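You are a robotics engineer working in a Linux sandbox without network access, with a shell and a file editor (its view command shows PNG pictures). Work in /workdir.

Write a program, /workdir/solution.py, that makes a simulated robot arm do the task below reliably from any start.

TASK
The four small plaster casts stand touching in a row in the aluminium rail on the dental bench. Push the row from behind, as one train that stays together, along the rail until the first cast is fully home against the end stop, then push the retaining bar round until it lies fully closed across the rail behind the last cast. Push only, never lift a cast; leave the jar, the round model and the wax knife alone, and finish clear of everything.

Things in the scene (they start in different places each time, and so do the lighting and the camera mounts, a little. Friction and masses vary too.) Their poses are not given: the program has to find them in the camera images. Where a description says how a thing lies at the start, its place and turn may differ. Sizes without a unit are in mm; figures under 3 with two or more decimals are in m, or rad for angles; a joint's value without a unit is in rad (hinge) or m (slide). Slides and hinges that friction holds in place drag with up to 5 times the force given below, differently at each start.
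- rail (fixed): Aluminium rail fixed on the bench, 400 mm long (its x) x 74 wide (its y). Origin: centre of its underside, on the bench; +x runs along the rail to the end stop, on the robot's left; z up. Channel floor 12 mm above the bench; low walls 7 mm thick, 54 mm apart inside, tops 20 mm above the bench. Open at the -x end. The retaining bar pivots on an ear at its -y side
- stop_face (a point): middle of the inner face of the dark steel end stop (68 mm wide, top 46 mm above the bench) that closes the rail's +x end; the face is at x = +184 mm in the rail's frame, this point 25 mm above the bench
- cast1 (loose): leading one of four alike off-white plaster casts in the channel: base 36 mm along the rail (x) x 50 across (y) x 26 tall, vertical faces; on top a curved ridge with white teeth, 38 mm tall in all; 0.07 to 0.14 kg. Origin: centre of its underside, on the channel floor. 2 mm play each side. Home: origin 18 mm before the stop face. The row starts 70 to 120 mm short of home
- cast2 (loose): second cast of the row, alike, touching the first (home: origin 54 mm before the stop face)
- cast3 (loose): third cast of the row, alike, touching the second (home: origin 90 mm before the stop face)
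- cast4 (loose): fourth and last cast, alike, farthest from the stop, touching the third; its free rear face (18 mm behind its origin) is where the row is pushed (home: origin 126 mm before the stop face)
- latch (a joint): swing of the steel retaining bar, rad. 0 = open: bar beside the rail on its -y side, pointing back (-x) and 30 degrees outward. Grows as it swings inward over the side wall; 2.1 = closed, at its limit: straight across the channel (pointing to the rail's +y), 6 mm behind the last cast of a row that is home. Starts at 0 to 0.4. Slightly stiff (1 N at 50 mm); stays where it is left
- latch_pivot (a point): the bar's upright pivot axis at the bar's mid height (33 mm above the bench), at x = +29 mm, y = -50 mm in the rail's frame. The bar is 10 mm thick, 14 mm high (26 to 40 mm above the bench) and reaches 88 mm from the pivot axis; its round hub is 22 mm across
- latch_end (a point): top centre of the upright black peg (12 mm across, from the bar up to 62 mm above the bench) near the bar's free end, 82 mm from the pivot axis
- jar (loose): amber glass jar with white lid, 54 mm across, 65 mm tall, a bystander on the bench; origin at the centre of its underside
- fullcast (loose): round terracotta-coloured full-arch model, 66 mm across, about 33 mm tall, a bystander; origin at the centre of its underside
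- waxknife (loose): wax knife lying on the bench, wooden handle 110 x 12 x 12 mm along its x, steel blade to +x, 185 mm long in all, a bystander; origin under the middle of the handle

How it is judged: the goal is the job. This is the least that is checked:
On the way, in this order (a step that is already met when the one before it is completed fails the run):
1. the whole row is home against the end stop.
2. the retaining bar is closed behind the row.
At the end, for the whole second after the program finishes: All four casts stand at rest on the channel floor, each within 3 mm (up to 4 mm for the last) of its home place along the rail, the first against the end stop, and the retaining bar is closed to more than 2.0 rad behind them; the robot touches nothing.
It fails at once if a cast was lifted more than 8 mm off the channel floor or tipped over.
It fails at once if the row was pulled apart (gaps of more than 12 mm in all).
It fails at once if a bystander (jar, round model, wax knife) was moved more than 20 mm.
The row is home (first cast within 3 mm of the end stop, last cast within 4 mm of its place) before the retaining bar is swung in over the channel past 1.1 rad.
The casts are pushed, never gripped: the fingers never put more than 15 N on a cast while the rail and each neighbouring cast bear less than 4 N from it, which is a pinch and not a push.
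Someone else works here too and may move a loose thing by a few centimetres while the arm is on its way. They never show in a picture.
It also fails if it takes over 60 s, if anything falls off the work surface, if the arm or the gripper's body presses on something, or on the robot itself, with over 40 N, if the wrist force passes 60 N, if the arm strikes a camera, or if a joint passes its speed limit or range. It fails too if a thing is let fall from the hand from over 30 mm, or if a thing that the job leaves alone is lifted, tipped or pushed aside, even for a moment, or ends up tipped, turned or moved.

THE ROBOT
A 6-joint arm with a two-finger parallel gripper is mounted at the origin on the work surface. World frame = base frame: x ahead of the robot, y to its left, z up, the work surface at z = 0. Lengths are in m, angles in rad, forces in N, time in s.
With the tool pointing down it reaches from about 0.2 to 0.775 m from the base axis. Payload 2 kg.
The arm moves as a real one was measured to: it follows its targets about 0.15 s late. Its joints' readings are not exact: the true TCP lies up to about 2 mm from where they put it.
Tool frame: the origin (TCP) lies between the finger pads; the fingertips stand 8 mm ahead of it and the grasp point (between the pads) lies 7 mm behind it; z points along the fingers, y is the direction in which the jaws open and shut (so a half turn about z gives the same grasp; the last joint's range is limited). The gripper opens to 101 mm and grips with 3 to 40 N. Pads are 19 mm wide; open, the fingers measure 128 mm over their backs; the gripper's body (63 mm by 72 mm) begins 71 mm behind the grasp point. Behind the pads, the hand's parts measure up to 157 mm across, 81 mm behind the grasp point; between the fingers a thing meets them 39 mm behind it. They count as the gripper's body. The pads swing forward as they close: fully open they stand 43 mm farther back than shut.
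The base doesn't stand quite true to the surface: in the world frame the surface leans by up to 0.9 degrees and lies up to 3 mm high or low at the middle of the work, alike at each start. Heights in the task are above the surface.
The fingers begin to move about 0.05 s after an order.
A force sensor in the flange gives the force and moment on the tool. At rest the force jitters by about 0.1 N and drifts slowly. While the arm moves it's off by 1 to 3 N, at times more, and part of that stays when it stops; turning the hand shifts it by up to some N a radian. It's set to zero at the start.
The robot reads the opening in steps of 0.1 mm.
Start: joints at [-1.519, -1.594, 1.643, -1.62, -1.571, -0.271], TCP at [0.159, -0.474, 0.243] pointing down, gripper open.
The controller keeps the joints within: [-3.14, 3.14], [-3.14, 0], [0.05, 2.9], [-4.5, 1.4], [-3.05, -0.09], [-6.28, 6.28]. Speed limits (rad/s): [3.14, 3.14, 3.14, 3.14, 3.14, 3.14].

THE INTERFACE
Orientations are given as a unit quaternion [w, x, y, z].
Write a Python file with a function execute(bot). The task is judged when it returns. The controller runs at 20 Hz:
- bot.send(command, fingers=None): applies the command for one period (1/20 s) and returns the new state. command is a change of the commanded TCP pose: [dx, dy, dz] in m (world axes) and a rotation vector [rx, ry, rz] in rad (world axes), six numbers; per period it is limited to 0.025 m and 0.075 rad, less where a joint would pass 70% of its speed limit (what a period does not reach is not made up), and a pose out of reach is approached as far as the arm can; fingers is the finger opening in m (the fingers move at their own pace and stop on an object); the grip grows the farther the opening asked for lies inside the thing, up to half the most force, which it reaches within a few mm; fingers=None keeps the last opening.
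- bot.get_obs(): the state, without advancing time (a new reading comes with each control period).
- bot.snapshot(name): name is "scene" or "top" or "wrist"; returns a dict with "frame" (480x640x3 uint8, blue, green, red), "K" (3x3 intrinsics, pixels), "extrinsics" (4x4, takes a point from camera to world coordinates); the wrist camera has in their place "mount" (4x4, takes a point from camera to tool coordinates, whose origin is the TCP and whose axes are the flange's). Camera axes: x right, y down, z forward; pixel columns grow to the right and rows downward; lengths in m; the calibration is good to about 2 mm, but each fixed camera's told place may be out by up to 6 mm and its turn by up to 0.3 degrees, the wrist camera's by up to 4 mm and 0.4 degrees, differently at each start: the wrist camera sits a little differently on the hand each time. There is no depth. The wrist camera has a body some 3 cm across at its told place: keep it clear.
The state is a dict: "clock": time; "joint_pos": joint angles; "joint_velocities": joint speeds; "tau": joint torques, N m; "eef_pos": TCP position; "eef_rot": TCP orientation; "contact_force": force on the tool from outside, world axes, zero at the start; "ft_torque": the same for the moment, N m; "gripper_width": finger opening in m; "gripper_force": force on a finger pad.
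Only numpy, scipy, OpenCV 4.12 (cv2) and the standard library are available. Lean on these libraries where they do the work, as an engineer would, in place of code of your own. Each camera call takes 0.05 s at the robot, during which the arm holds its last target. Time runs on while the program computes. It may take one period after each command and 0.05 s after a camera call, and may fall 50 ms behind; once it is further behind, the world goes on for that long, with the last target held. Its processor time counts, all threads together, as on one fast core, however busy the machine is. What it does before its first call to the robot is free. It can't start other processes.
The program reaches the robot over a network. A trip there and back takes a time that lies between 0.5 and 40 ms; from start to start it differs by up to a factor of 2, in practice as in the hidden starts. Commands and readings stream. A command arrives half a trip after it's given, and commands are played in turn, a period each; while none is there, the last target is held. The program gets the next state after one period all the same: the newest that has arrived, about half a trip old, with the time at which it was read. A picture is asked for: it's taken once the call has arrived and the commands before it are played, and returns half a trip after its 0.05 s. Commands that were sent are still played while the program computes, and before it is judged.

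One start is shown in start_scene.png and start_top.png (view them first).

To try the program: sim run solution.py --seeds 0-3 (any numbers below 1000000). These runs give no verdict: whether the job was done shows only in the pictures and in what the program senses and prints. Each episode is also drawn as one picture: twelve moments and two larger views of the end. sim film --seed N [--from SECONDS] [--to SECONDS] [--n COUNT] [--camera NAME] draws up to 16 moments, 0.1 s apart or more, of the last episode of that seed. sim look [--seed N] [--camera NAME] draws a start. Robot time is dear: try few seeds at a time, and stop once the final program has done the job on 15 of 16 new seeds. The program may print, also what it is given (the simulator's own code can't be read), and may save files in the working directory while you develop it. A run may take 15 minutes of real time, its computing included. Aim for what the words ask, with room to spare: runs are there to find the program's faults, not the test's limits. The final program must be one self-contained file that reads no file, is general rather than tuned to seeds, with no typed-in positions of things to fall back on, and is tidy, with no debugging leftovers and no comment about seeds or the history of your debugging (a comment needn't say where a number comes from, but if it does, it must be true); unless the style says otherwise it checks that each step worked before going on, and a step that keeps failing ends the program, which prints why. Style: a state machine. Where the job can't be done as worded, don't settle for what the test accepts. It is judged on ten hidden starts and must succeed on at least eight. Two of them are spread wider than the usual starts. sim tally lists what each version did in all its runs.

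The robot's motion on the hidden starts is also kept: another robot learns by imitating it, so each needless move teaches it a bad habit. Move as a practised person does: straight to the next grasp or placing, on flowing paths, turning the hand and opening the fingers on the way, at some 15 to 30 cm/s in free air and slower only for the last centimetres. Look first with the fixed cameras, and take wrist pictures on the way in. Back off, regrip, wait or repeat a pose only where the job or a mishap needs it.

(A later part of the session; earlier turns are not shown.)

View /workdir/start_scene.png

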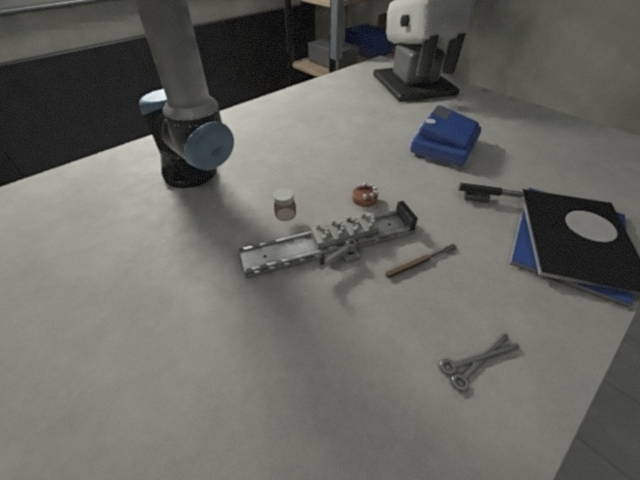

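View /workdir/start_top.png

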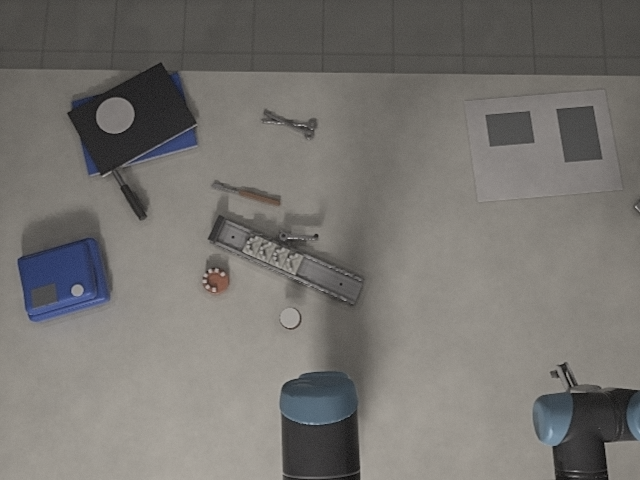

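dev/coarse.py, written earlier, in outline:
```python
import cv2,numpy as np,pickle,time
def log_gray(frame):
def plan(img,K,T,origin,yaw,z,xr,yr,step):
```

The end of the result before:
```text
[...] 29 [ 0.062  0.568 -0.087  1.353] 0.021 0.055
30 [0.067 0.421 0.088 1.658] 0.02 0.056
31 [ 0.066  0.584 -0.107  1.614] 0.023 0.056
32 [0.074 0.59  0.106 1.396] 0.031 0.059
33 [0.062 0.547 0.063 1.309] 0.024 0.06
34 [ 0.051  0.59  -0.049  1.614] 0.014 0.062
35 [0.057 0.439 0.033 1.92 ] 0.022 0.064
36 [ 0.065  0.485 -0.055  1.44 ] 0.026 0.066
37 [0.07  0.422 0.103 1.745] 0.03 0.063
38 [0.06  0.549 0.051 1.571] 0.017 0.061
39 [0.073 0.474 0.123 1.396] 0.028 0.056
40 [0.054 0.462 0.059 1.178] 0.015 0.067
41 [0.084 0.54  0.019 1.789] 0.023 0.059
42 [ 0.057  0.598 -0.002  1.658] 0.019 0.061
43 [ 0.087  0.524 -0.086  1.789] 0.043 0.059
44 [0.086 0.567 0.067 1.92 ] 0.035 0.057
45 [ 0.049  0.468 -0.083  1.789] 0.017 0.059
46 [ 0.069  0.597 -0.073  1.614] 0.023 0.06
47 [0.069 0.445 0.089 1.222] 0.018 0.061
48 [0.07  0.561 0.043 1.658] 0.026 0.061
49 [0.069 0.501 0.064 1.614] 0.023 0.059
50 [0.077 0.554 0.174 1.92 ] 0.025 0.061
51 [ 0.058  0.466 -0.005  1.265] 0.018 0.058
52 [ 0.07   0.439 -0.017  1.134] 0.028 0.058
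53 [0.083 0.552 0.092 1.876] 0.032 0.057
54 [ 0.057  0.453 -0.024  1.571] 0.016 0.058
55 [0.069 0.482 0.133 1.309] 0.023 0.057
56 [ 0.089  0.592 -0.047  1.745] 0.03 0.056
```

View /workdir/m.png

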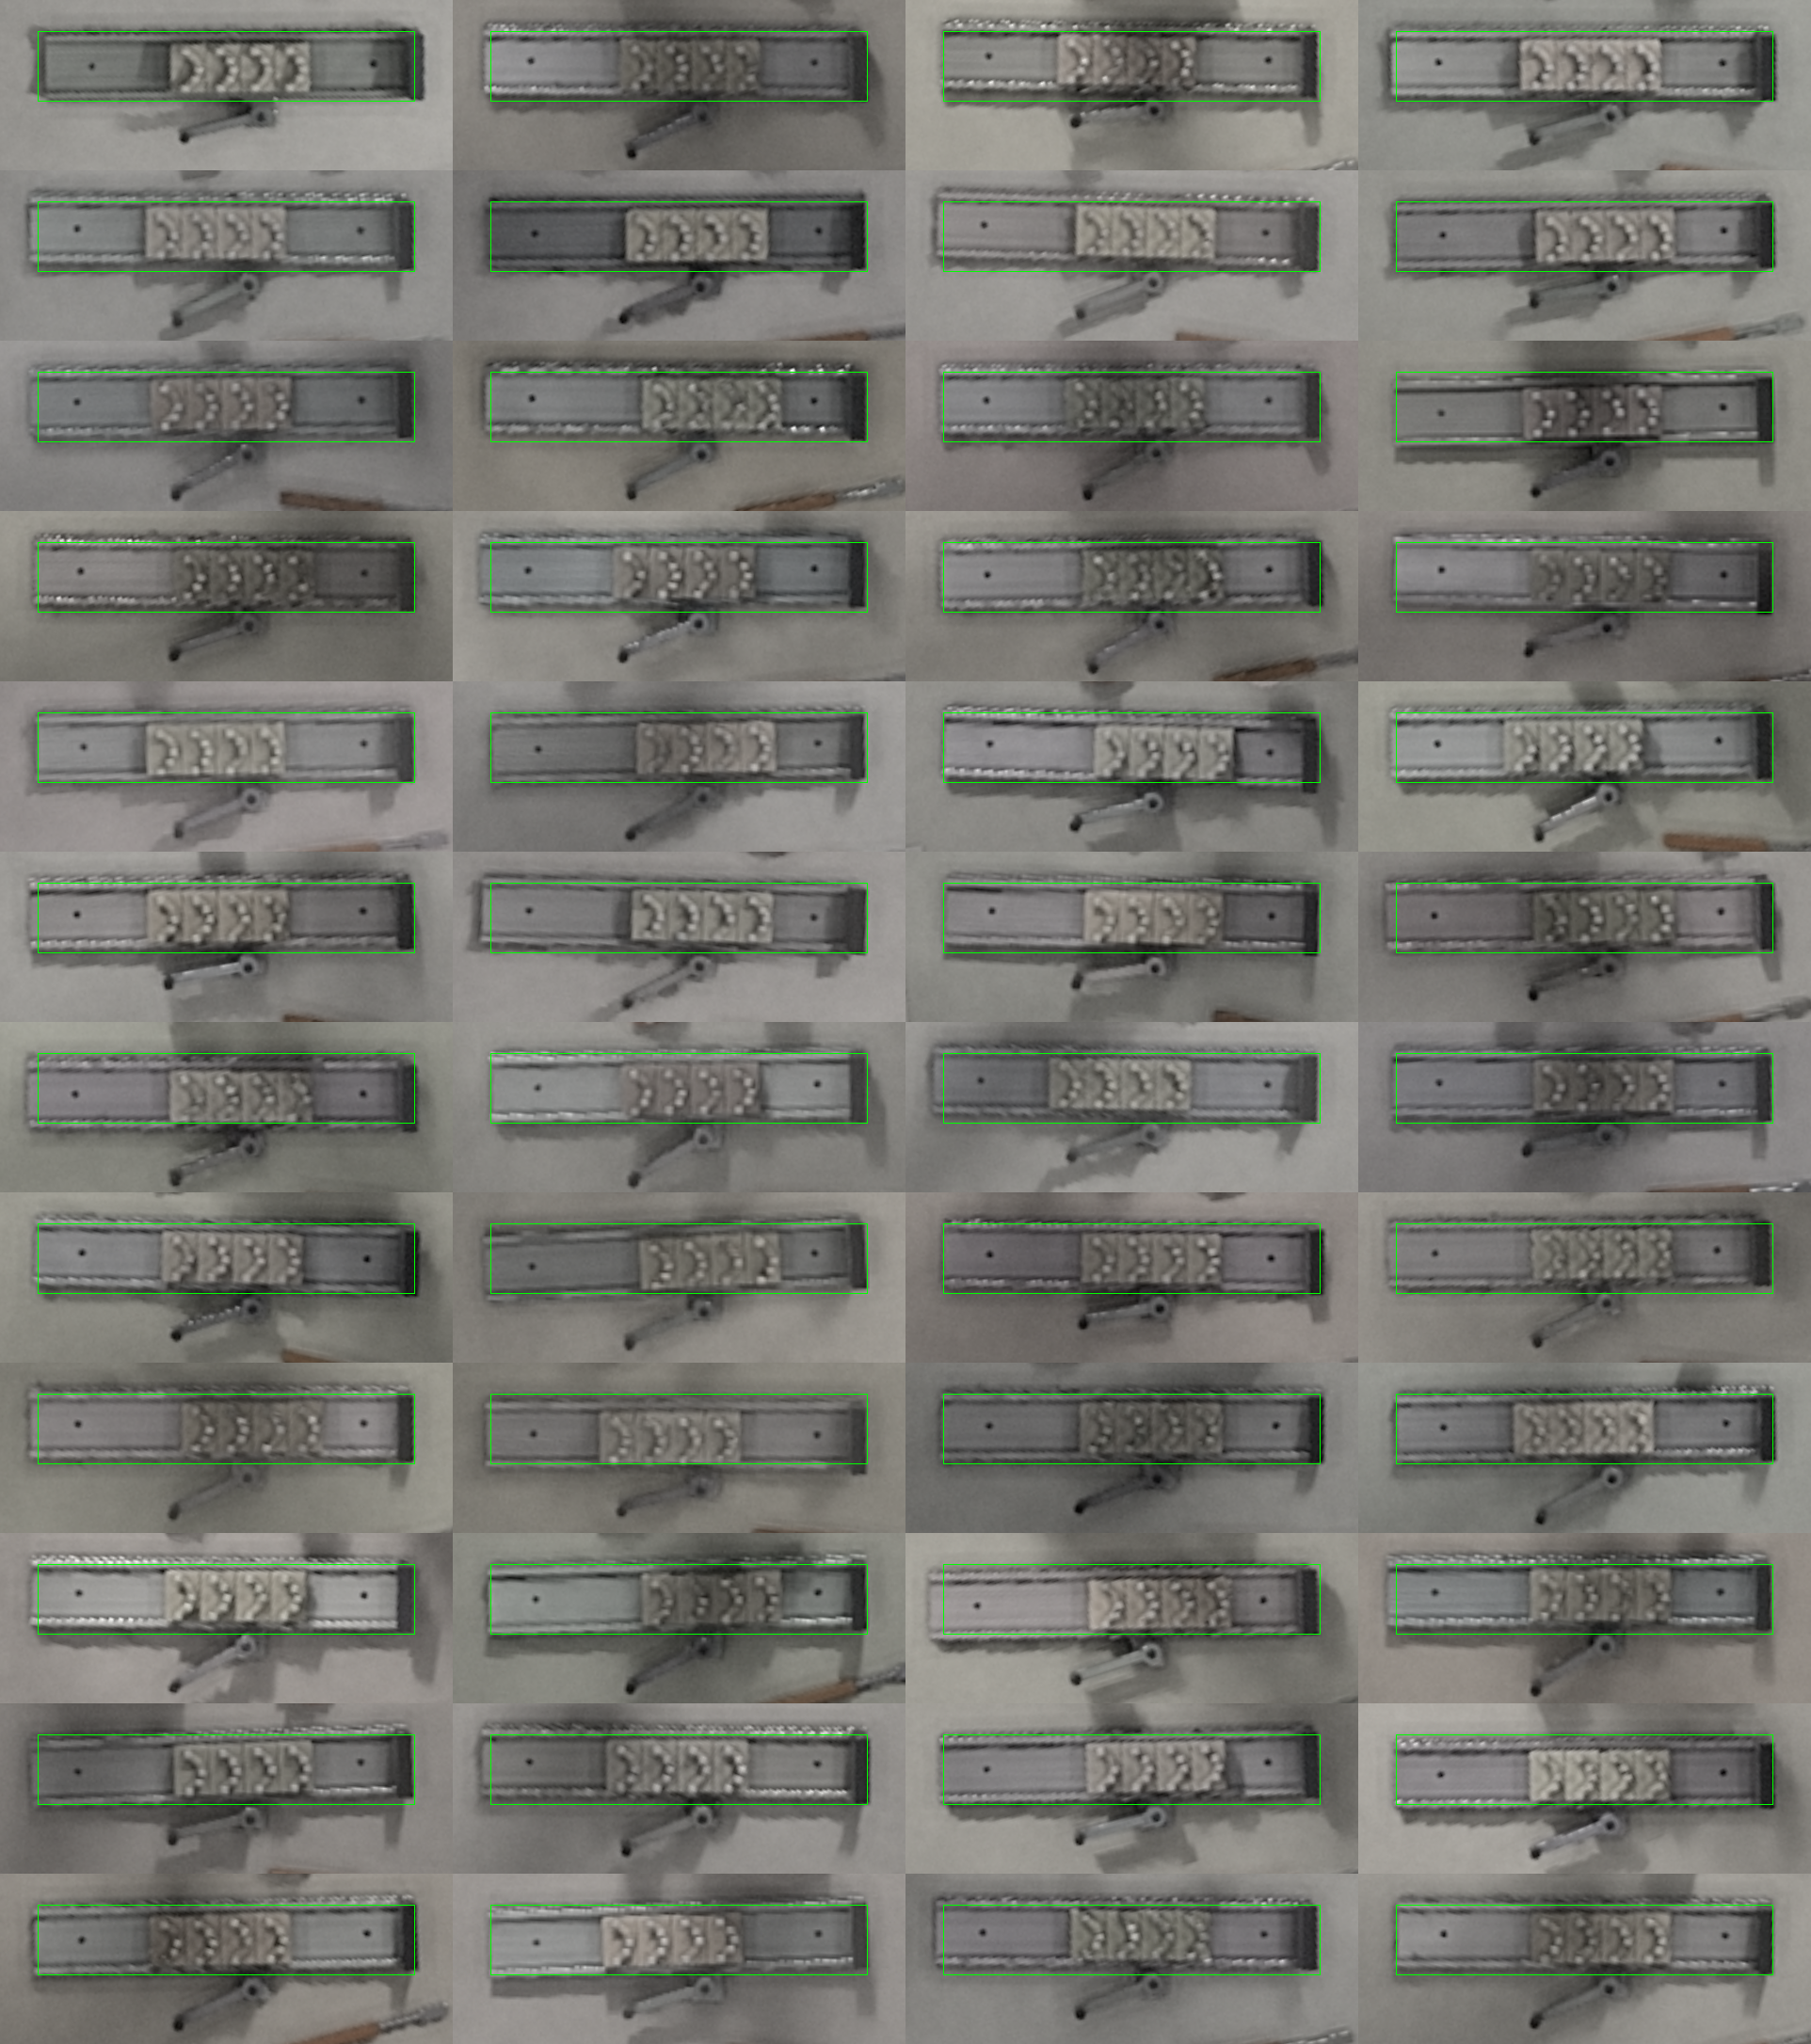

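```bash
cd /workdir; cat > dev/probe1_body.py <<'E'
from scipy.spatial.transform import Rotation as Rot
def execute(bot):
    np.set_printoptions(precision=4,suppress=True)
    top=bot.snapshot('top'); sc=bot.snapshot('scene')
    (m,x,y,yaw),_=coarse(top['frame'],top['K'],top['extrinsics'])
    Rr=Rot.from_euler('z',yaw); org=np.array([x,y,0])
    W=lambda *p: org+Rr.apply(p)
    o=bot.get_obs(); q=o['eef_rot']
    st=dict(p=o['eef_pos'].copy(),R=Rot.from_quat(np.roll(q,-1)),o=o)
    Rg=Rot.from_euler('z',yaw-np.pi/2)*Rot.from_euler('x',np.pi)
    log=[];pics=[]
    def step(p,R=None,tag=''):
        R=st['R'] if R is None else R
        o=bot.send(np.r_[p-st['p'],(R*st['R'].inv()).as_rotvec()],0.0)
        st.update(p=p.copy(),R=R,o=o); log.append((tag,p.copy(),o)); return o
    def snap(tag,cam='wrist'):
        a=bot.get_obs(); s=bot.snapshot(cam); b=bot.get_obs(); pics.append((tag,cam,a,s,b))
    def move(p,T,R=None,snaps=(),tag=''):
        p0,R0=st['p'].copy(),st['R']; n=int(T*20)
        rv=np.zeros(3) if R is None else (R*R0.inv()).as_rotvec()
        for i in range(1,n+1):
            u=i/n; u=u*u*(3-2*u)
            step(p0+(p-p0)*u,Rot.from_rotvec(rv*u)*R0,tag)
            if i in snaps: snap(tag+str(i))
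    def hold(n,tag='hold'):
        for i in range(n): step(st['p'],None,tag)
    move(W(-.11,0,.13),2.5,Rg,(25,32,38,44),'in'); hold(8); snap('hover')
    move(W(-.11,0,.07),.6,None,(6,),'down'); hold(8); snap('low')
    move(W(-.11,0,.029),.6); hold(4)
    f0=st['o']['contact_force'].copy()
    for i in range(100):
        o=step(st['p']+[0,0,-.0003],None,'touch')
        if o['contact_force'][2]-f0[2]>3: break
    hold(5,'touchhold'); zf=st['o']['eef_pos'][2]
    p=st['p'].copy();p[2]=zf+.010; move(p,.3); hold(5); snap('bottom')
    f0=st['o']['contact_force'].copy(); ex=Rr.apply([1,0,0])
    for i in range(300):
        s=(st['p']-org)@ex
        o=step(st['p']+ex*(.003 if s<.012 else .0004),None,'push')
        if i==25: snap('push')
        if (f0-o['contact_force'])@ex>10: break
    hold(6,'pushhold'); snap('home'); snap('home','scene');snap('home','top')
    move(st['p']-ex*.008,.3); move(W(0,-.05,.085),.8); hold(5); snap('overbar')
    pickle.dump(dict(top=top,scene=sc,pose=(x,y,yaw),log=log,pics=pics),open('/workdir/data/p1_%d.pkl'%round(x*1000),'wb'))
    for tag,p,o in log:
        if tag in('touch','touchhold','push','pushhold'): print(tag,round(o['clock'],3),Rr.inv().apply(p-org)*1000,Rr.inv().apply(o['eef_pos']-org)*1000,Rr.inv().apply(o['contact_force']).round(1),o['gripper_width'])
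E
(sed '/^if __name__/,$d' dev/coarse.py; cat dev/probe1_body.py) > dev/probe1.py; sim run dev/probe1.py --seeds 1; ls data
```

```text
seed 1: ran (14.6 s)
  peaks (forces smoothed over 0.04 s; joint_speed as a share of its limit): {'wrist_N': 33.54, 'joint_speed': 0.27}
  printed:
    touch 5.575 [-110.     0.    28.7] [-109.9632    0.063    29.4131] [ 9.8 -5.3  0.5] -0.0
    touch 5.625 [-110.     0.    28.4] [-109.9838    0.0346   29.1957] [10.2 -5.   0.6] -0.0
    touch 5.675 [-110.     0.    28.1] [-109.9953    0.0098   29.017 ] [10.2 -5.2  0.6] -0.0
    touch 5.725 [-110.     0.    27.8] [-110.002     0.0006   28.7925] [10.1 -4.9  0.6] -0.0
    touch 5.775 [-110.     0.    27.5] [-109.9996    0.0039   28.5276] [10.2 -4.9  0.7] -0.0
    touch 5.825 [-110.     0.    27.2] [-110.0034   -0.0013   28.2518] [ 9.6 -4.9  0.7] -0.0
    touch 5.875 [-110.     0.    26.9] [-110.0051   -0.0037   27.9643] [ 9.8 -4.7  0.6] -0.0
    touch 5.925 [-110.     0.    26.6] [-110.0018    0.0009   27.6667] [10.3 -4.8  0.4] -0.0
    touch 5.975 [-110.     0.    26.3] [-110.0029   -0.0006   27.3715] [10.3 -4.4  0.6] -0.0
    touch 6.025 [-110.    0.   26.] [-109.9996    0.0039   27.0646] [10.1 -4.7  0.4] -0.0
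    touch 6.075 [-110.     0.    25.7] [-109.9994    0.0041   26.7643] [10.  -4.9  0.9] -0.0
    touch 6.125 [-110.     0.    25.4] [-110.0008    0.0023   26.4679] [10.2 -5.   0.5] -0.0
    touch 6.175 [-110.     0.    25.1] [-110.0013    0.0016   26.1731] [10.3 -4.6  0.5] -0.0
    touch 6.225 [-110.     0.    24.8] [-110.0006    0.0025   25.8731] [10.5 -4.9  0.5] -0.0
    touch 6.275 [-110.     0.    24.5] [-109.9989    0.0049   25.5678] [10.4 -4.6  0.6] -0.0
    touch 6.325 [-110.     0.    24.2] [-110.0019    0.0008   25.2729] [10.5 -4.6  0.3] -0.0
    touch 6.375 [-110.     0.    23.9] [-109.9998    0.0036   24.9679] [10.7 -4.4  0.4] -0.0
    touch 6.425 [-110.     0.    23.6] [-110.0025   -0.0001   24.6731] [10.6 -4.9  0.6] -0.0
    touch 6.475 [-110.     0.    23.3] [-110.0001    0.0032   24.3683] [10.3 -5.1  0.3] -0.0
    touch 6.525 [-110.    0.   23.] [-110.0048   -0.0032   24.0749] [ 9.9 -5.1  0.4] -0.0
    touch 6.575 [-110.     0.    22.7] [-109.9989   -0.0018   23.7702] [10.6 -5.   0.5] -0.0
    touch 6.625 [-110.     0.    22.4] [-110.0001    0.0032   23.4709] [10.4 -5.5  0.5] -0.0
    touch 6.675 [-110.     0.    22.1] [-110.0011    0.0019   23.1713] [10.2 -5.2  0.4] -0.0
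    touch 6.725 [-110.     0.    21.8] [-110.0019    0.0008   22.8718] [10.1 -5.2  0.8] -0.0
    touch 6.775 [-110.     0.    21.5] [-110.0025   -0.0001   22.5723] [10.3 -5.3  0.6] -0.0
    touch 6.825 [-110.     0.    21.2] [-109.999     0.0048   22.2681] [10.5 -5.4  0.6] -0.0
    touch 6.875 [-110.     0.    20.9] [-110.0016    0.0012   21.97  ] [10.5 -5.6  0.5] -0.0
    touch 6.925 [-110.     0.    20.6] [-110.0152   -0.011    21.6991] [11.9 -2.5  8.7] 0.0
    touchhold 6.975 [-110.     0.    20.6] [-110.0579   -0.0303   21.6399] [14.1  1.4 17.6] 0.0
    touchhold 7.025 [-110.     0.    20.6] [-110.0881   -0.0482   21.5921] [15.8  4.5 25. ] 0.000121
    touchhold 7.075 [-110.     0.    20.6] [-110.0983   -0.0584   21.5712] [16.6  6.  28.5] 0.000121
    touchhold 7.125 [-110.     0.    20.6] [-110.1066   -0.0613   21.5632] [16.9  6.8 30. ] 0.000121
    touchhold 7.175 [-110.     0.    20.6] [-110.1118   -0.0708   21.5625] [17.1  7.1 30.5] 0.000121
    push 7.867 [-107.        0.       31.5625] [-110.0159   -0.0185   31.5201] [ 9.9 -5.7  0. ] -0.0
    push 7.917 [-104.       -0.       31.5625] [-109.9233   -0.0107   31.5457] [ 9.3 -5.4 -0.1] -0.0
    push 7.967 [-101.       -0.       31.5625] [-109.1027   -0.0051   31.5485] [ 8.8 -6.2  0.2] -0.0
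    push 8.017 [-98.      -0.      31.5625] [-107.3601   -0.0026   31.5459] [ 9.4 -5.8  0.5] -0.0
    push 8.067 [-95.      -0.      31.5625] [-105.0263   -0.0059   31.5475] [10.5 -5.1  0.3] -0.0
    push 8.117 [-92.      -0.      31.5625] [-102.3646   -0.0085   31.5487] [ 9.7 -5.3  0.6] -0.0
    push 8.167 [-89.      -0.      31.5625] [-99.5365  -0.0161  31.5567] [ 9.4 -5.8  0.1] -0.0
    push 8.217 [-86.      -0.      31.5625] [-96.6214  -0.0149  31.5531] [10.2 -5.7 -0.9] -0.0
    push 8.267 [-83.      -0.      31.5625] [-93.661   -0.0224  31.5617] [ 9.9 -4.6 -0.2] -0.0
    push 8.317 [-80.      -0.      31.5625] [-90.6869  -0.0258  31.5639] [ 9.2 -4.8  0. ] -0.0
    push 8.367 [-77.      -0.      31.5625] [-87.6894  -0.0291  31.5665] [ 9.5 -4.6  0.7] -0.0
    push 8.417 [-74.      -0.      31.5625] [-84.6998  -0.0225  31.5615] [ 9.9 -5.4  0.3] -0.0
    push 8.467 [-71.      -0.      31.5625] [-81.8262  -0.0248  31.5875] [ 9.  -5.1 -0.5] -0.0
    push 8.517 [-68.      -0.      31.5625] [-78.8335  -0.0257  31.5906] [ 8.9 -4.8  0.1] -0.0
    push 8.567 [-65.      -0.      31.5625] [-75.8431  -0.0326  31.5979] [ 8.5 -5.  -0.1] -0.0
    push 8.617 [-62.      -0.      31.5625] [-72.8499  -0.0401  31.603 ] [ 9.1 -5.3 -0.3] -0.0
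    push 8.667 [-59.      -0.      31.5625] [-69.8542  -0.0442  31.6088] [ 8.7 -4.8  0.1] -0.0
    push 8.717 [-56.      -0.      31.5625] [-66.8636  -0.0522  31.619 ] [ 8.5 -4.9 -0. ] -0.0
    push 8.767 [-53.      -0.      31.5625] [-63.8715  -0.0586  31.6261] [ 8.5 -5.8  0.3] -0.0
    push 8.817 [-50.      -0.      31.5625] [-60.8812  -0.064   31.6314] [ 8.  -5.   0.8] -0.0
    push 8.867 [-47.      -0.      31.5625] [-57.8839  -0.0691  31.6339] [ 8.4 -4.6  1.1] -0.0
    push 8.917 [-44.      -0.      31.5625] [-54.8922  -0.0802  31.6449] [ 8.8 -4.3  0.6] -0.0
    push 8.967 [-41.      -0.      31.5625] [-51.9017  -0.0876  31.6532] [ 8.2 -4.9  0.3] -0.0
    push 9.017 [-38.      -0.      31.5625] [-48.9065  -0.0913  31.6603] [ 7.7 -5.   0.2] -0.0
    push 9.067 [-35.      -0.      31.5625] [-45.9132  -0.101   31.6659] [ 8.  -5.5  0.9] -0.0
    push 9.117 [-32.      -0.      31.5625] [-42.9161  -0.1093  31.6742] [ 7.7 -4.8  1.5] -0.0
    push 9.267 [-29.      -0.      31.5625] [-34.8285  -0.1166  31.695 ] [ 9.3 -5.4  0.9] -0.0
    push 9.317 [-26.      -0.      31.5625] [-33.4876  -0.1142  31.7002] [ 8.7 -5.3  1.2] -0.0
    push 9.367 [-23.      -0.      31.5625] [-32.0123  -0.1205  31.704 ] [ 7.6 -5.1  1.6] -0.0
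    push 9.417 [-20.      -0.      31.5625] [-29.9431  -0.1277  31.7049] [ 8.2 -5.1  1.2] -0.0
    push 9.467 [-17.      -0.      31.5625] [-27.4495  -0.1383  31.7099] [ 7.8 -5.4  1.5] -0.0
    push 9.517 [-14.      -0.      31.5625] [-24.7028  -0.1423  31.7097] [ 8.2 -5.3  2. ] -0.0
    push 9.567 [-11.      -0.      31.5625] [-21.8317  -0.1478  31.7142] [ 8.1 -5.5  2. ] -0.0
    push 9.617 [-8.     -0.     31.5625] [-18.8935  -0.1498  31.7118] [ 8.4 -5.1  2.4] -0.0
    push 9.667 [-5.     -0.     31.5625] [-15.9214  -0.1519  31.714 ] [ 7.7 -5.7  1.7] -0.0
    push 9.717 [-2.     -0.     31.5625] [-12.9313  -0.1495  31.7107] [ 8.3 -5.4  2.1] -0.0
    push 9.767 [ 1.     -0.     31.5625] [-9.9443 -0.1525 31.712 ] [ 8.1 -4.9  2.4] -0.0
    push 9.817 [ 4.     -0.     31.5625] [-6.9443 -0.1501 31.7079] [ 8.  -5.2  2.2] -0.0
    push 9.867 [ 7.     -0.     31.5625] [-3.9469 -0.1529 31.7085] [ 7.8 -5.1  1.4] -0.0
    push 9.917 [10.     -0.     31.5625] [-0.9475 -0.1539 31.7088] [ 8.3 -4.7  1.3] -0.0
    push 9.967 [13.     -0.     31.5625] [ 2.057  -0.1505 31.7039] [ 7.8 -4.8  0.6] -0.0
    push 10.017 [13.4    -0.     31.5625] [ 5.0588 -0.1574 31.7088] [ 8.4 -5.3  1.3] -0.0
    push 10.067 [13.8    -0.     31.5625] [ 7.9912 -0.145  31.7012] [ 8.4 -5.8  1.3] -0.0
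    push 10.117 [14.2    -0.     31.5625] [10.3015 -0.1189 31.6861] [ 8.5 -5.3  1.7] -0.0
    push 10.167 [14.6    -0.     31.5625] [11.7942 -0.1178 31.6921] [ 8.3 -5.6  2.3] -0.0
    push 10.217 [15.     -0.     31.5625] [12.7696 -0.1156 31.6932] [ 7.6 -5.9  1.5] -0.0
    push 10.267 [15.4    -0.     31.5625] [13.4576 -0.1189 31.6993] [ 7.6 -5.7  1.5] -0.0
    push 10.317 [15.8    -0.     31.5625] [14.0061 -0.1182 31.6992] [ 7.6 -5.6  1.6] -0.0
    push 10.367 [16.2    -0.     31.5625] [14.4728 -0.1203 31.7003] [ 7.7 -5.5  1.7] -0.0
    push 10.417 [16.6    -0.     31.5625] [14.9113 -0.1226 31.7003] [ 7.9 -5.5  1.6] -0.0
    push 10.467 [17.     -0.     31.5625] [15.3235 -0.1229 31.7002] [ 7.9 -5.6  1.8] -0.0
    push 10.517 [17.4    -0.     31.5625] [15.7302 -0.1265 31.7063] [ 7.8 -5.8  2. ] -0.0
    push 10.567 [17.8    -0.     31.5625] [16.1376 -0.1218 31.7001] [ 8.2 -5.6  1.6] -0.0
    push 10.617 [18.2    -0.     31.5625] [16.5385 -0.1254 31.705 ] [ 8.  -6.1  1.6] -0.0
    push 10.667 [18.6    -0.     31.5625] [16.9336 -0.127  31.7061] [ 8.1 -5.6  1.8] -0.0
    push 10.717 [19.     -0.     31.5625] [17.3387 -0.1299 31.7061] [ 7.9 -5.4  1.7] -0.0
    push 10.767 [19.4    -0.     31.5625] [17.7351 -0.127  31.706 ] [ 7.7 -5.5  1.6] -0.0
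    push 10.817 [19.8    -0.     31.5625] [18.135  -0.1289 31.706 ] [ 8.  -5.7  1.8] -0.0
    push 10.867 [20.2    -0.     31.5625] [18.5342 -0.1318 31.7109] [ 8.  -5.6  1.8] -0.0
    push 10.917 [20.6    -0.     31.5625] [18.937  -0.1253 31.7008] [ 8.  -6.   1.7] -0.0
    push 10.967 [21.     -0.     31.5625] [19.3362 -0.1275 31.7058] [ 8.  -5.8  1.9] -0.0
    push 11.017 [21.4    -0.     31.5625] [19.7388 -0.1344 31.7107] [ 8.  -5.8  1.8] -0.0
    push 11.067 [21.8    -0.     31.5625] [20.1386 -0.1344 31.7106] [ 8.1 -5.8  1.6] -0.0
    push 11.117 [22.2    -0.     31.5625] [20.5347 -0.1327 31.7106] [ 7.4 -5.8  1.6] -0.0
    push 11.167 [22.6    -0.     31.5625] [20.6936 -0.1378 31.7387] [ 4.1 -6.1  0.6] -0.0
    push 11.217 [23.     -0.     31.5625] [20.8232 -0.1563 31.768 ] [ 2.1 -6.3  0. ] -0.0
    push 11.267 [23.4    -0.     31.5625] [20.9459 -0.2096 31.816 ] [-0.3 -6.6 -0.8] -0.0
    pushhold 11.317 [23.4    -0.     31.5625] [21.0695 -0.272  31.8741] [-2.4 -7.1 -0.6] -0.0
    pushhold 11.367 [23.4    -0.     31.5625] [21.1835 -0.3431 31.9424] [-4.6 -7.4 -0.7] -0.0
    pushhold 11.417 [23.4    -0.     31.5625] [21.2467 -0.4052 32.0046] [-5.8 -7.5 -0.9] 0.0
    pushhold 11.467 [23.4    -0.     31.5625] [21.286  -0.4452 32.047 ] [-6.6 -7.8 -0.9] 0.0
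    pushhold 11.517 [23.4    -0.     31.5625] [21.3015 -0.4602 32.0582] [-7.  -7.7 -0.7] 0.0
    pushhold 11.567 [23.4    -0.     31.5625] [21.3091 -0.4699 32.0707] [-7.1 -7.6 -1.2] 0.0
seed 1 drawn, picture: /workdir/pics/film_2_1.png
1 run
p0.pkl
p1_424.pkl
```

```bash
cd /workdir; python3 -c "
import cv2,numpy as np,pickle
d=pickle.load(open('data/p1_424.pkl','rb'))
I=[]
for tag,cam,a,s,b in d['pics']:
    f=s['frame'].copy();cv2.putText(f,tag,(5,20),0,.7,(0,255,255));I.append(f);print(tag,a['clock'],b['clock'],a['eef_pos'],b['eef_pos'],list(s))
I=I[:11]+I[-1:]
cv2.imwrite('m.png',np.vstack([np.hstack(I[k:k+3]) for k in range(0,12,3)]))"
```

View /workdir/m.png

```text
in25 1.4167 1.5083 [ 0.27891484 -0.28480261  0.19855294] [ 0.29520537 -0.25898309  0.19245426] ['frame', 'K', 'mount']
in32 1.8583 1.95 [ 0.34206672 -0.18444674  0.17485656] [ 0.35778105 -0.15959518  0.16909662] ['frame', 'K', 'mount']
in38 2.25 2.3417 [ 0.3925299  -0.10377503  0.15601652] [ 0.40561033 -0.08294967  0.15113523] ['frame', 'K', 'mount']
in44 2.6417 2.7417 [ 0.43268411 -0.03935305  0.14094371] [ 0.4422852  -0.02392101  0.13730554] ['frame', 'K', 'mount']
hover 3.4417 3.5417 [0.46142108 0.00704328 0.13000597] [0.4614445  0.0070766  0.12999997] ['frame', 'K', 'mount']
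down6 3.8417 3.9333 [0.46169998 0.00701989 0.12171841] [0.46168901 0.00702303 0.11148923] ['frame', 'K', 'mount']
low 4.6333 4.725 [0.46143905 0.00708919 0.0700712 ] [0.4614475  0.00708677 0.07001862] ['frame', 'K', 'mount']
bottom 7.725 7.8167 [0.46151587 0.00707268 0.0312507 ] [0.46148879 0.00707493 0.03147883] ['frame', 'K', 'mount']
push 9.1167 9.2167 [0.438617   0.07016132 0.03167422] [0.43660394 0.07571706 0.03168616] ['frame', 'K', 'mount']
home 11.5667 11.6667 [0.41698958 0.13063659 0.0320707 ] [0.41699104 0.13064094 0.03207319] ['frame', 'K', 'mount']
home 11.6667 11.75 [0.41699104 0.13064094 0.03207319] [0.41698947 0.13064594 0.03207319] ['frame', 'K', 'extrinsics']
home 11.75 11.8417 [0.41698947 0.13064594 0.03207319] [0.41699102 0.13064203 0.0320782 ] ['frame', 'K', 'extrinsics']
overbar 13.1917 13.2833 [0.4705065  0.12752769 0.08463567] [0.47073261 0.12754318 0.08488881] ['frame', 'K', 'mount']
```

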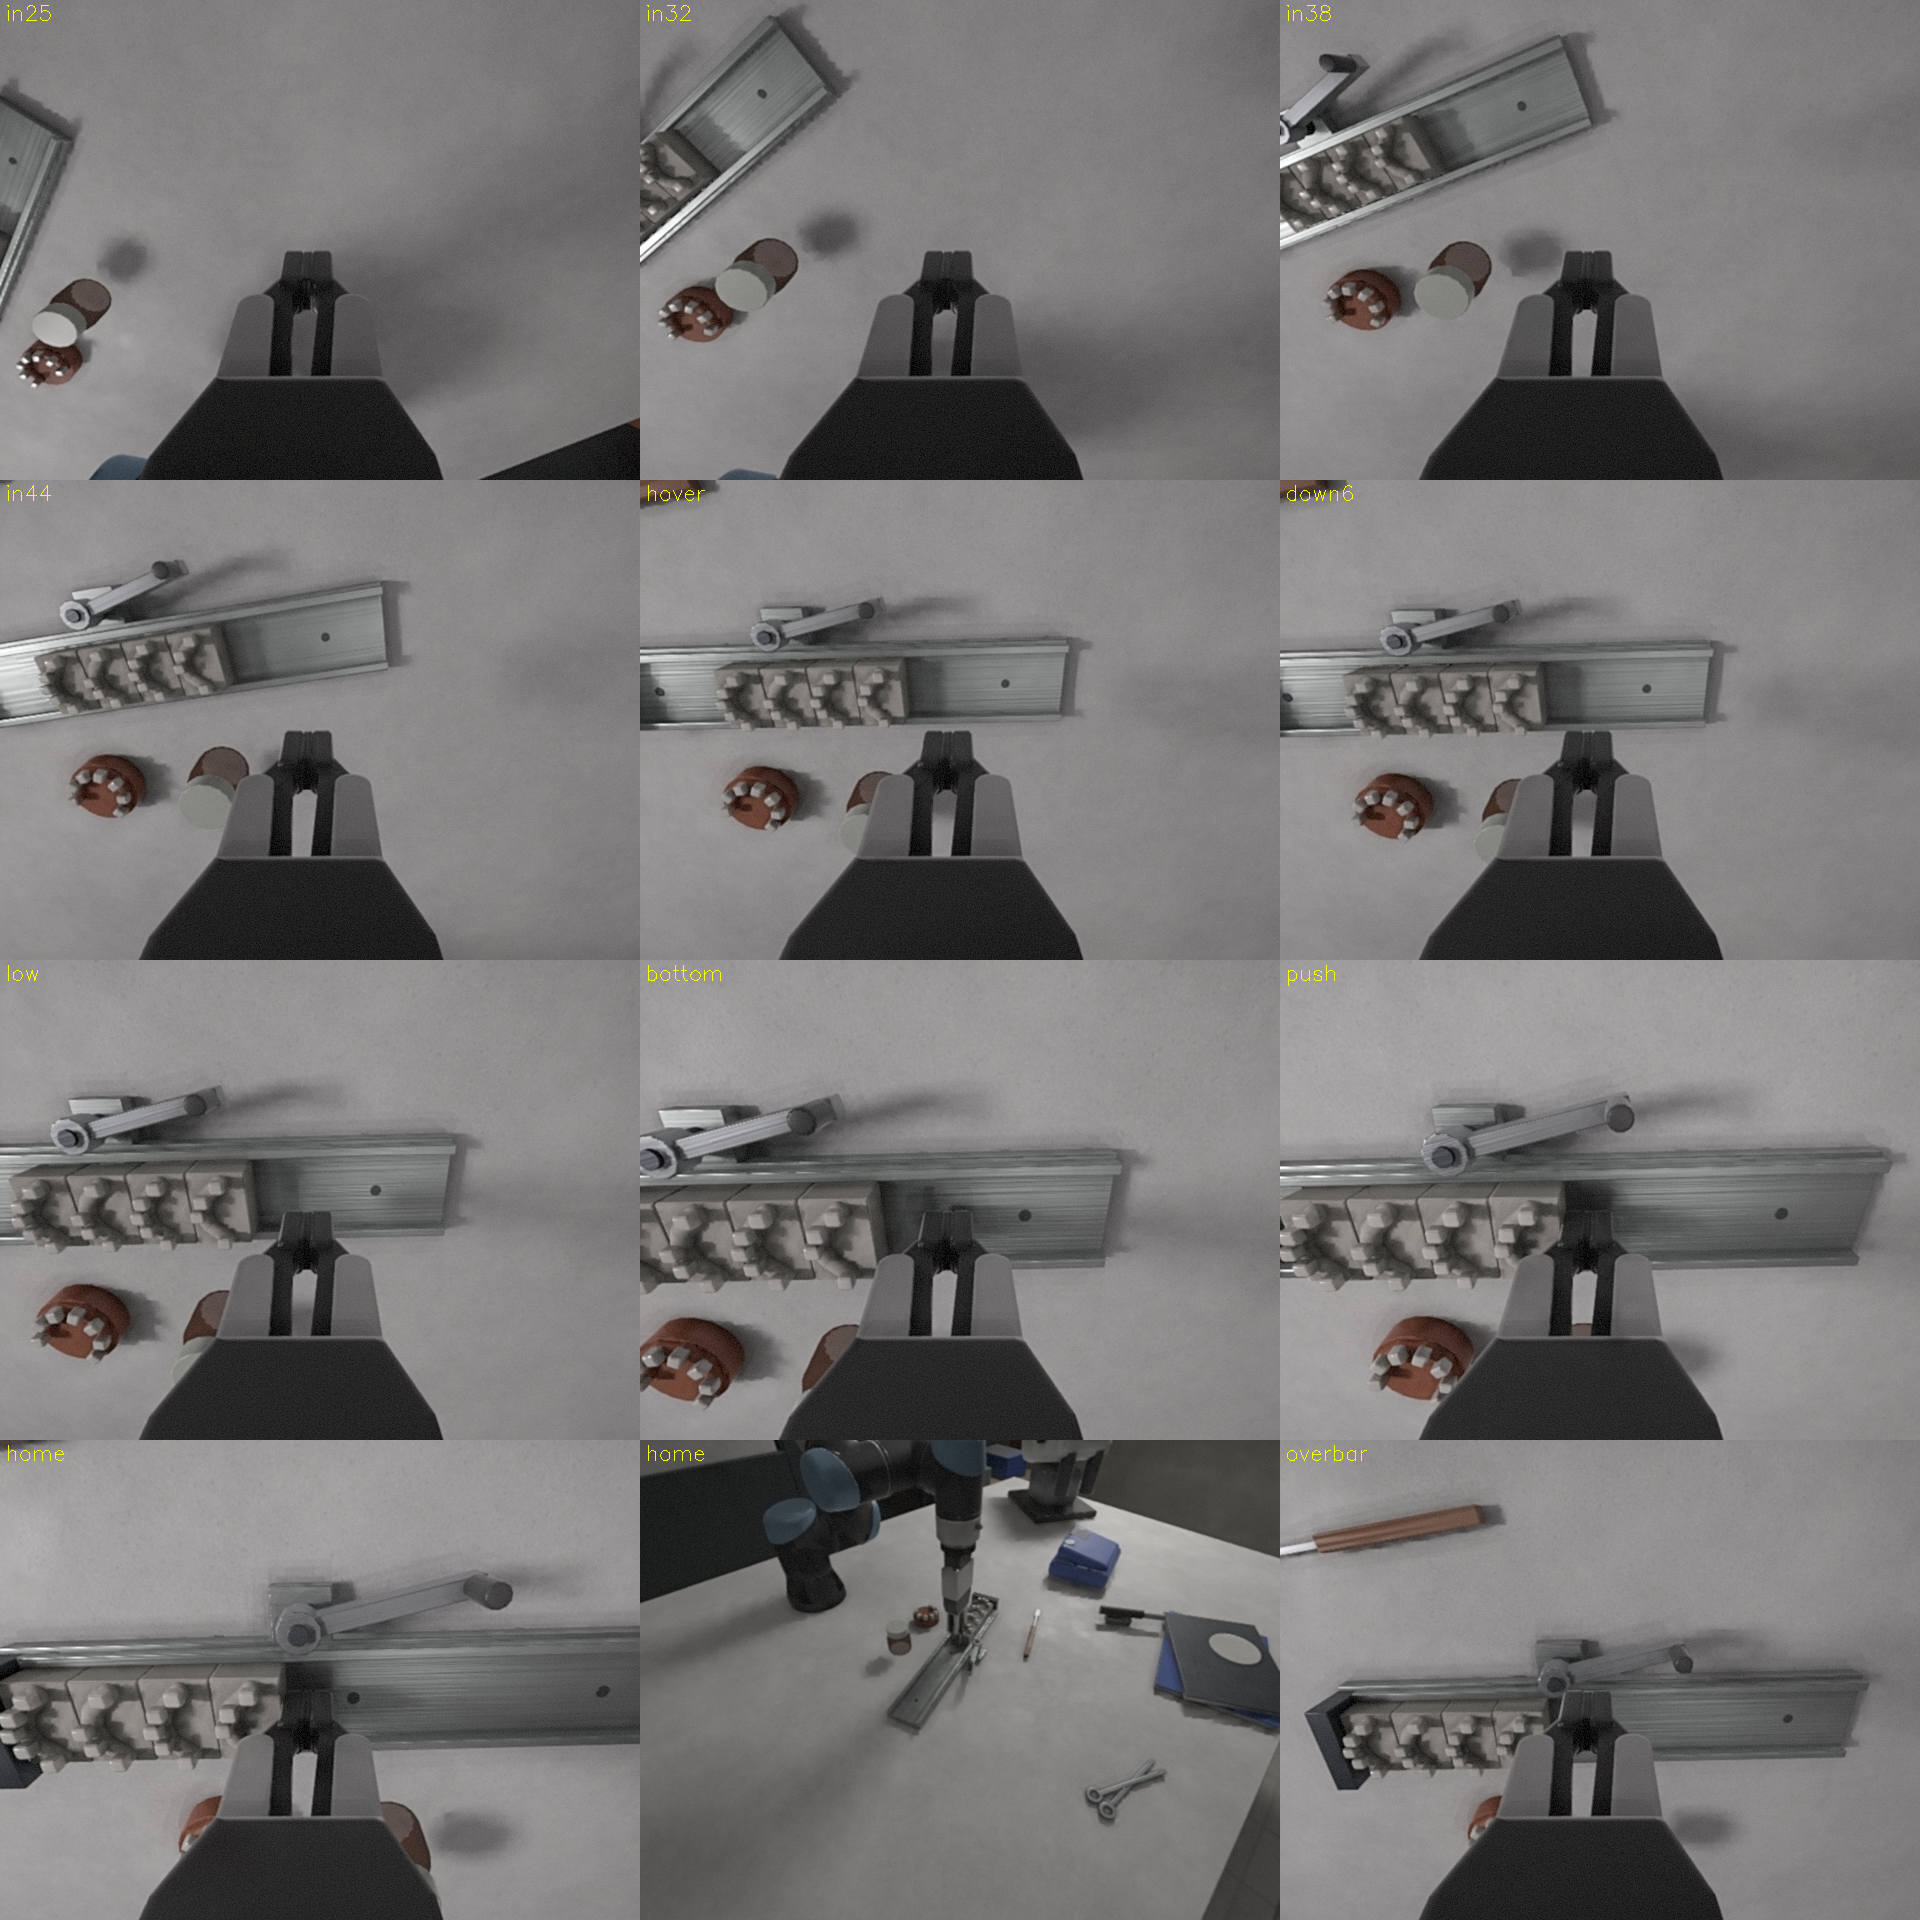

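```bash
cd /workdir; cat > dev/an1.py <<'E'
import sys;sys.path.insert(0,'dev')
from coarse import *
from scipy.spatial.transform import Rotation as Rot
np.set_printoptions(precision=1,suppress=True)
d=pickle.load(open('data/p1_424.pkl','rb'));x,y,yaw=d['pose']
def Tw(o):
    T=np.eye(4);T[:3,:3]=Rot.from_quat(np.roll(o['eef_rot'],-1)).as_matrix();T[:3,3]=o['eef_pos'];return T
def dot(f,K,T,c,z,w=.03,pose=(x,y,yaw)):
    st=.0005
    P=plan(log_gray(f),K,T,pose[:2],pose[2],z,(c[0]-w,c[0]+w),(c[1]-w,c[1]+w),st)
    P=cv2.GaussianBlur(P,(0,0),2.5)
    k=np.zeros((29,29),np.uint8);cv2.circle(k,(14,14),14,1,1)
    R=cv2.erode(P,k)-P
    R=cv2.GaussianBlur(R,(0,0),2)
    _,m,_,(i,j)=cv2.minMaxLoc(R[14:-14,14:-14])
    return np.array([c[0]-w+(i+14)*st,c[1]-w+(j+14)*st])*1000,round(m,2)
for n in('top','scene'):
    s=d[n];print(n,[dot(s['frame'],s['K'],s['extrinsics'],c,z,.02) for c,z in(((-.15,0),.012),((.15,0),.012),((.029,-.05),.044))])
for tag,cam,a,s,b in d['pics']:
    if cam!='wrist':continue
    print(tag,'a',dot(s['frame'],s['K'],Tw(a)@s['mount'],(-.15,0),.012,.05),'b',[dot(s['frame'],s['K'],Tw(b)@s['mount'],(c,0),.012) for c in(-.15,0,.15)],round(b['clock']-a['clock'],3))
E
python3 dev/an1.py
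```

```text
top [(array([-143.5,   -1.5]), 0.58), (array([157.5,   1.5]), 0.68), (array([ 35.5, -50. ]), 0.43)]
scene [(array([-156.,   -2.]), 0.28), (array([155.,  13.]), -0.04), (array([ 24. , -49.5]), 0.28)]
in25 a (array([-164.,    3.]), 0.49) b [(array([-127.5,   -3.5]), 0.49), (array([-18.5, -12.5]), -0.03), (array([168. ,  14.5]), -0.01)] 0.092
in32 a (array([-162.5,    7. ]), 0.47) b [(array([-133.5,   -7.5]), 0.48), (array([-18.,  12.]), 0.05), (array([173.,  21.]), -0.03)] 0.092
in38 a (array([-160. ,    8.5]), 0.42) b [(array([-139.5,   -8.5]), 0.42), (array([22.5,  4. ]), 0.04), (array([158., -18.]), -0.01)] 0.092
in44 a (array([-157.5,    7.5]), 0.48) b [(array([-144.5,   -8. ]), 0.49), (array([14.5,  8.5]), 0.05), (array([129. , -19.5]), -0.0)] 0.1
hover a (array([-153.,    1.]), 0.52) b [(array([-153.,    1.]), 0.52), (array([ 2. , 19.5]), 0.04), (array([151.5,   8.5]), 0.24)] 0.1
down6 a (array([-153.5,    2.5]), 0.53) b [(array([-152.,   -1.]), 0.53), (array([  5. , -20.5]), 0.07), (array([145.,   6.]), 0.18)] 0.092
low a (array([-153.,    1.]), 0.47) b [(array([-153.,    1.]), 0.48), (array([ 11.5, -18.5]), 0.07), (array([128.5,   2. ]), -0.01)] 0.092
bottom a (array([-152.5,    1.5]), 0.41) b [(array([-152.5,    1.5]), 0.41), (array([-3.5, -2. ]), 0.09), (array([173. ,   2.5]), -0.01)] 0.092
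push a (array([-156.5,    0. ]), 0.39) b [(array([-151.,    0.]), 0.39), (array([-6., -3.]), 0.1), (array([165.5, -10. ]), -0.0)] 0.1
home a (array([-154.5,   -1. ]), 0.4) b [(array([-154.5,   -1. ]), 0.4), (array([-2.5,  3. ]), 0.45), (array([138.,  -2.]), 0.11)] 0.1
overbar a (array([-155.5,    0. ]), 0.42) b [(array([-155.5,    0. ]), 0.42), (array([  4.5, -12.5]), -0.01), (array([134.5,   3.5]), 0.09)] 0.092
```

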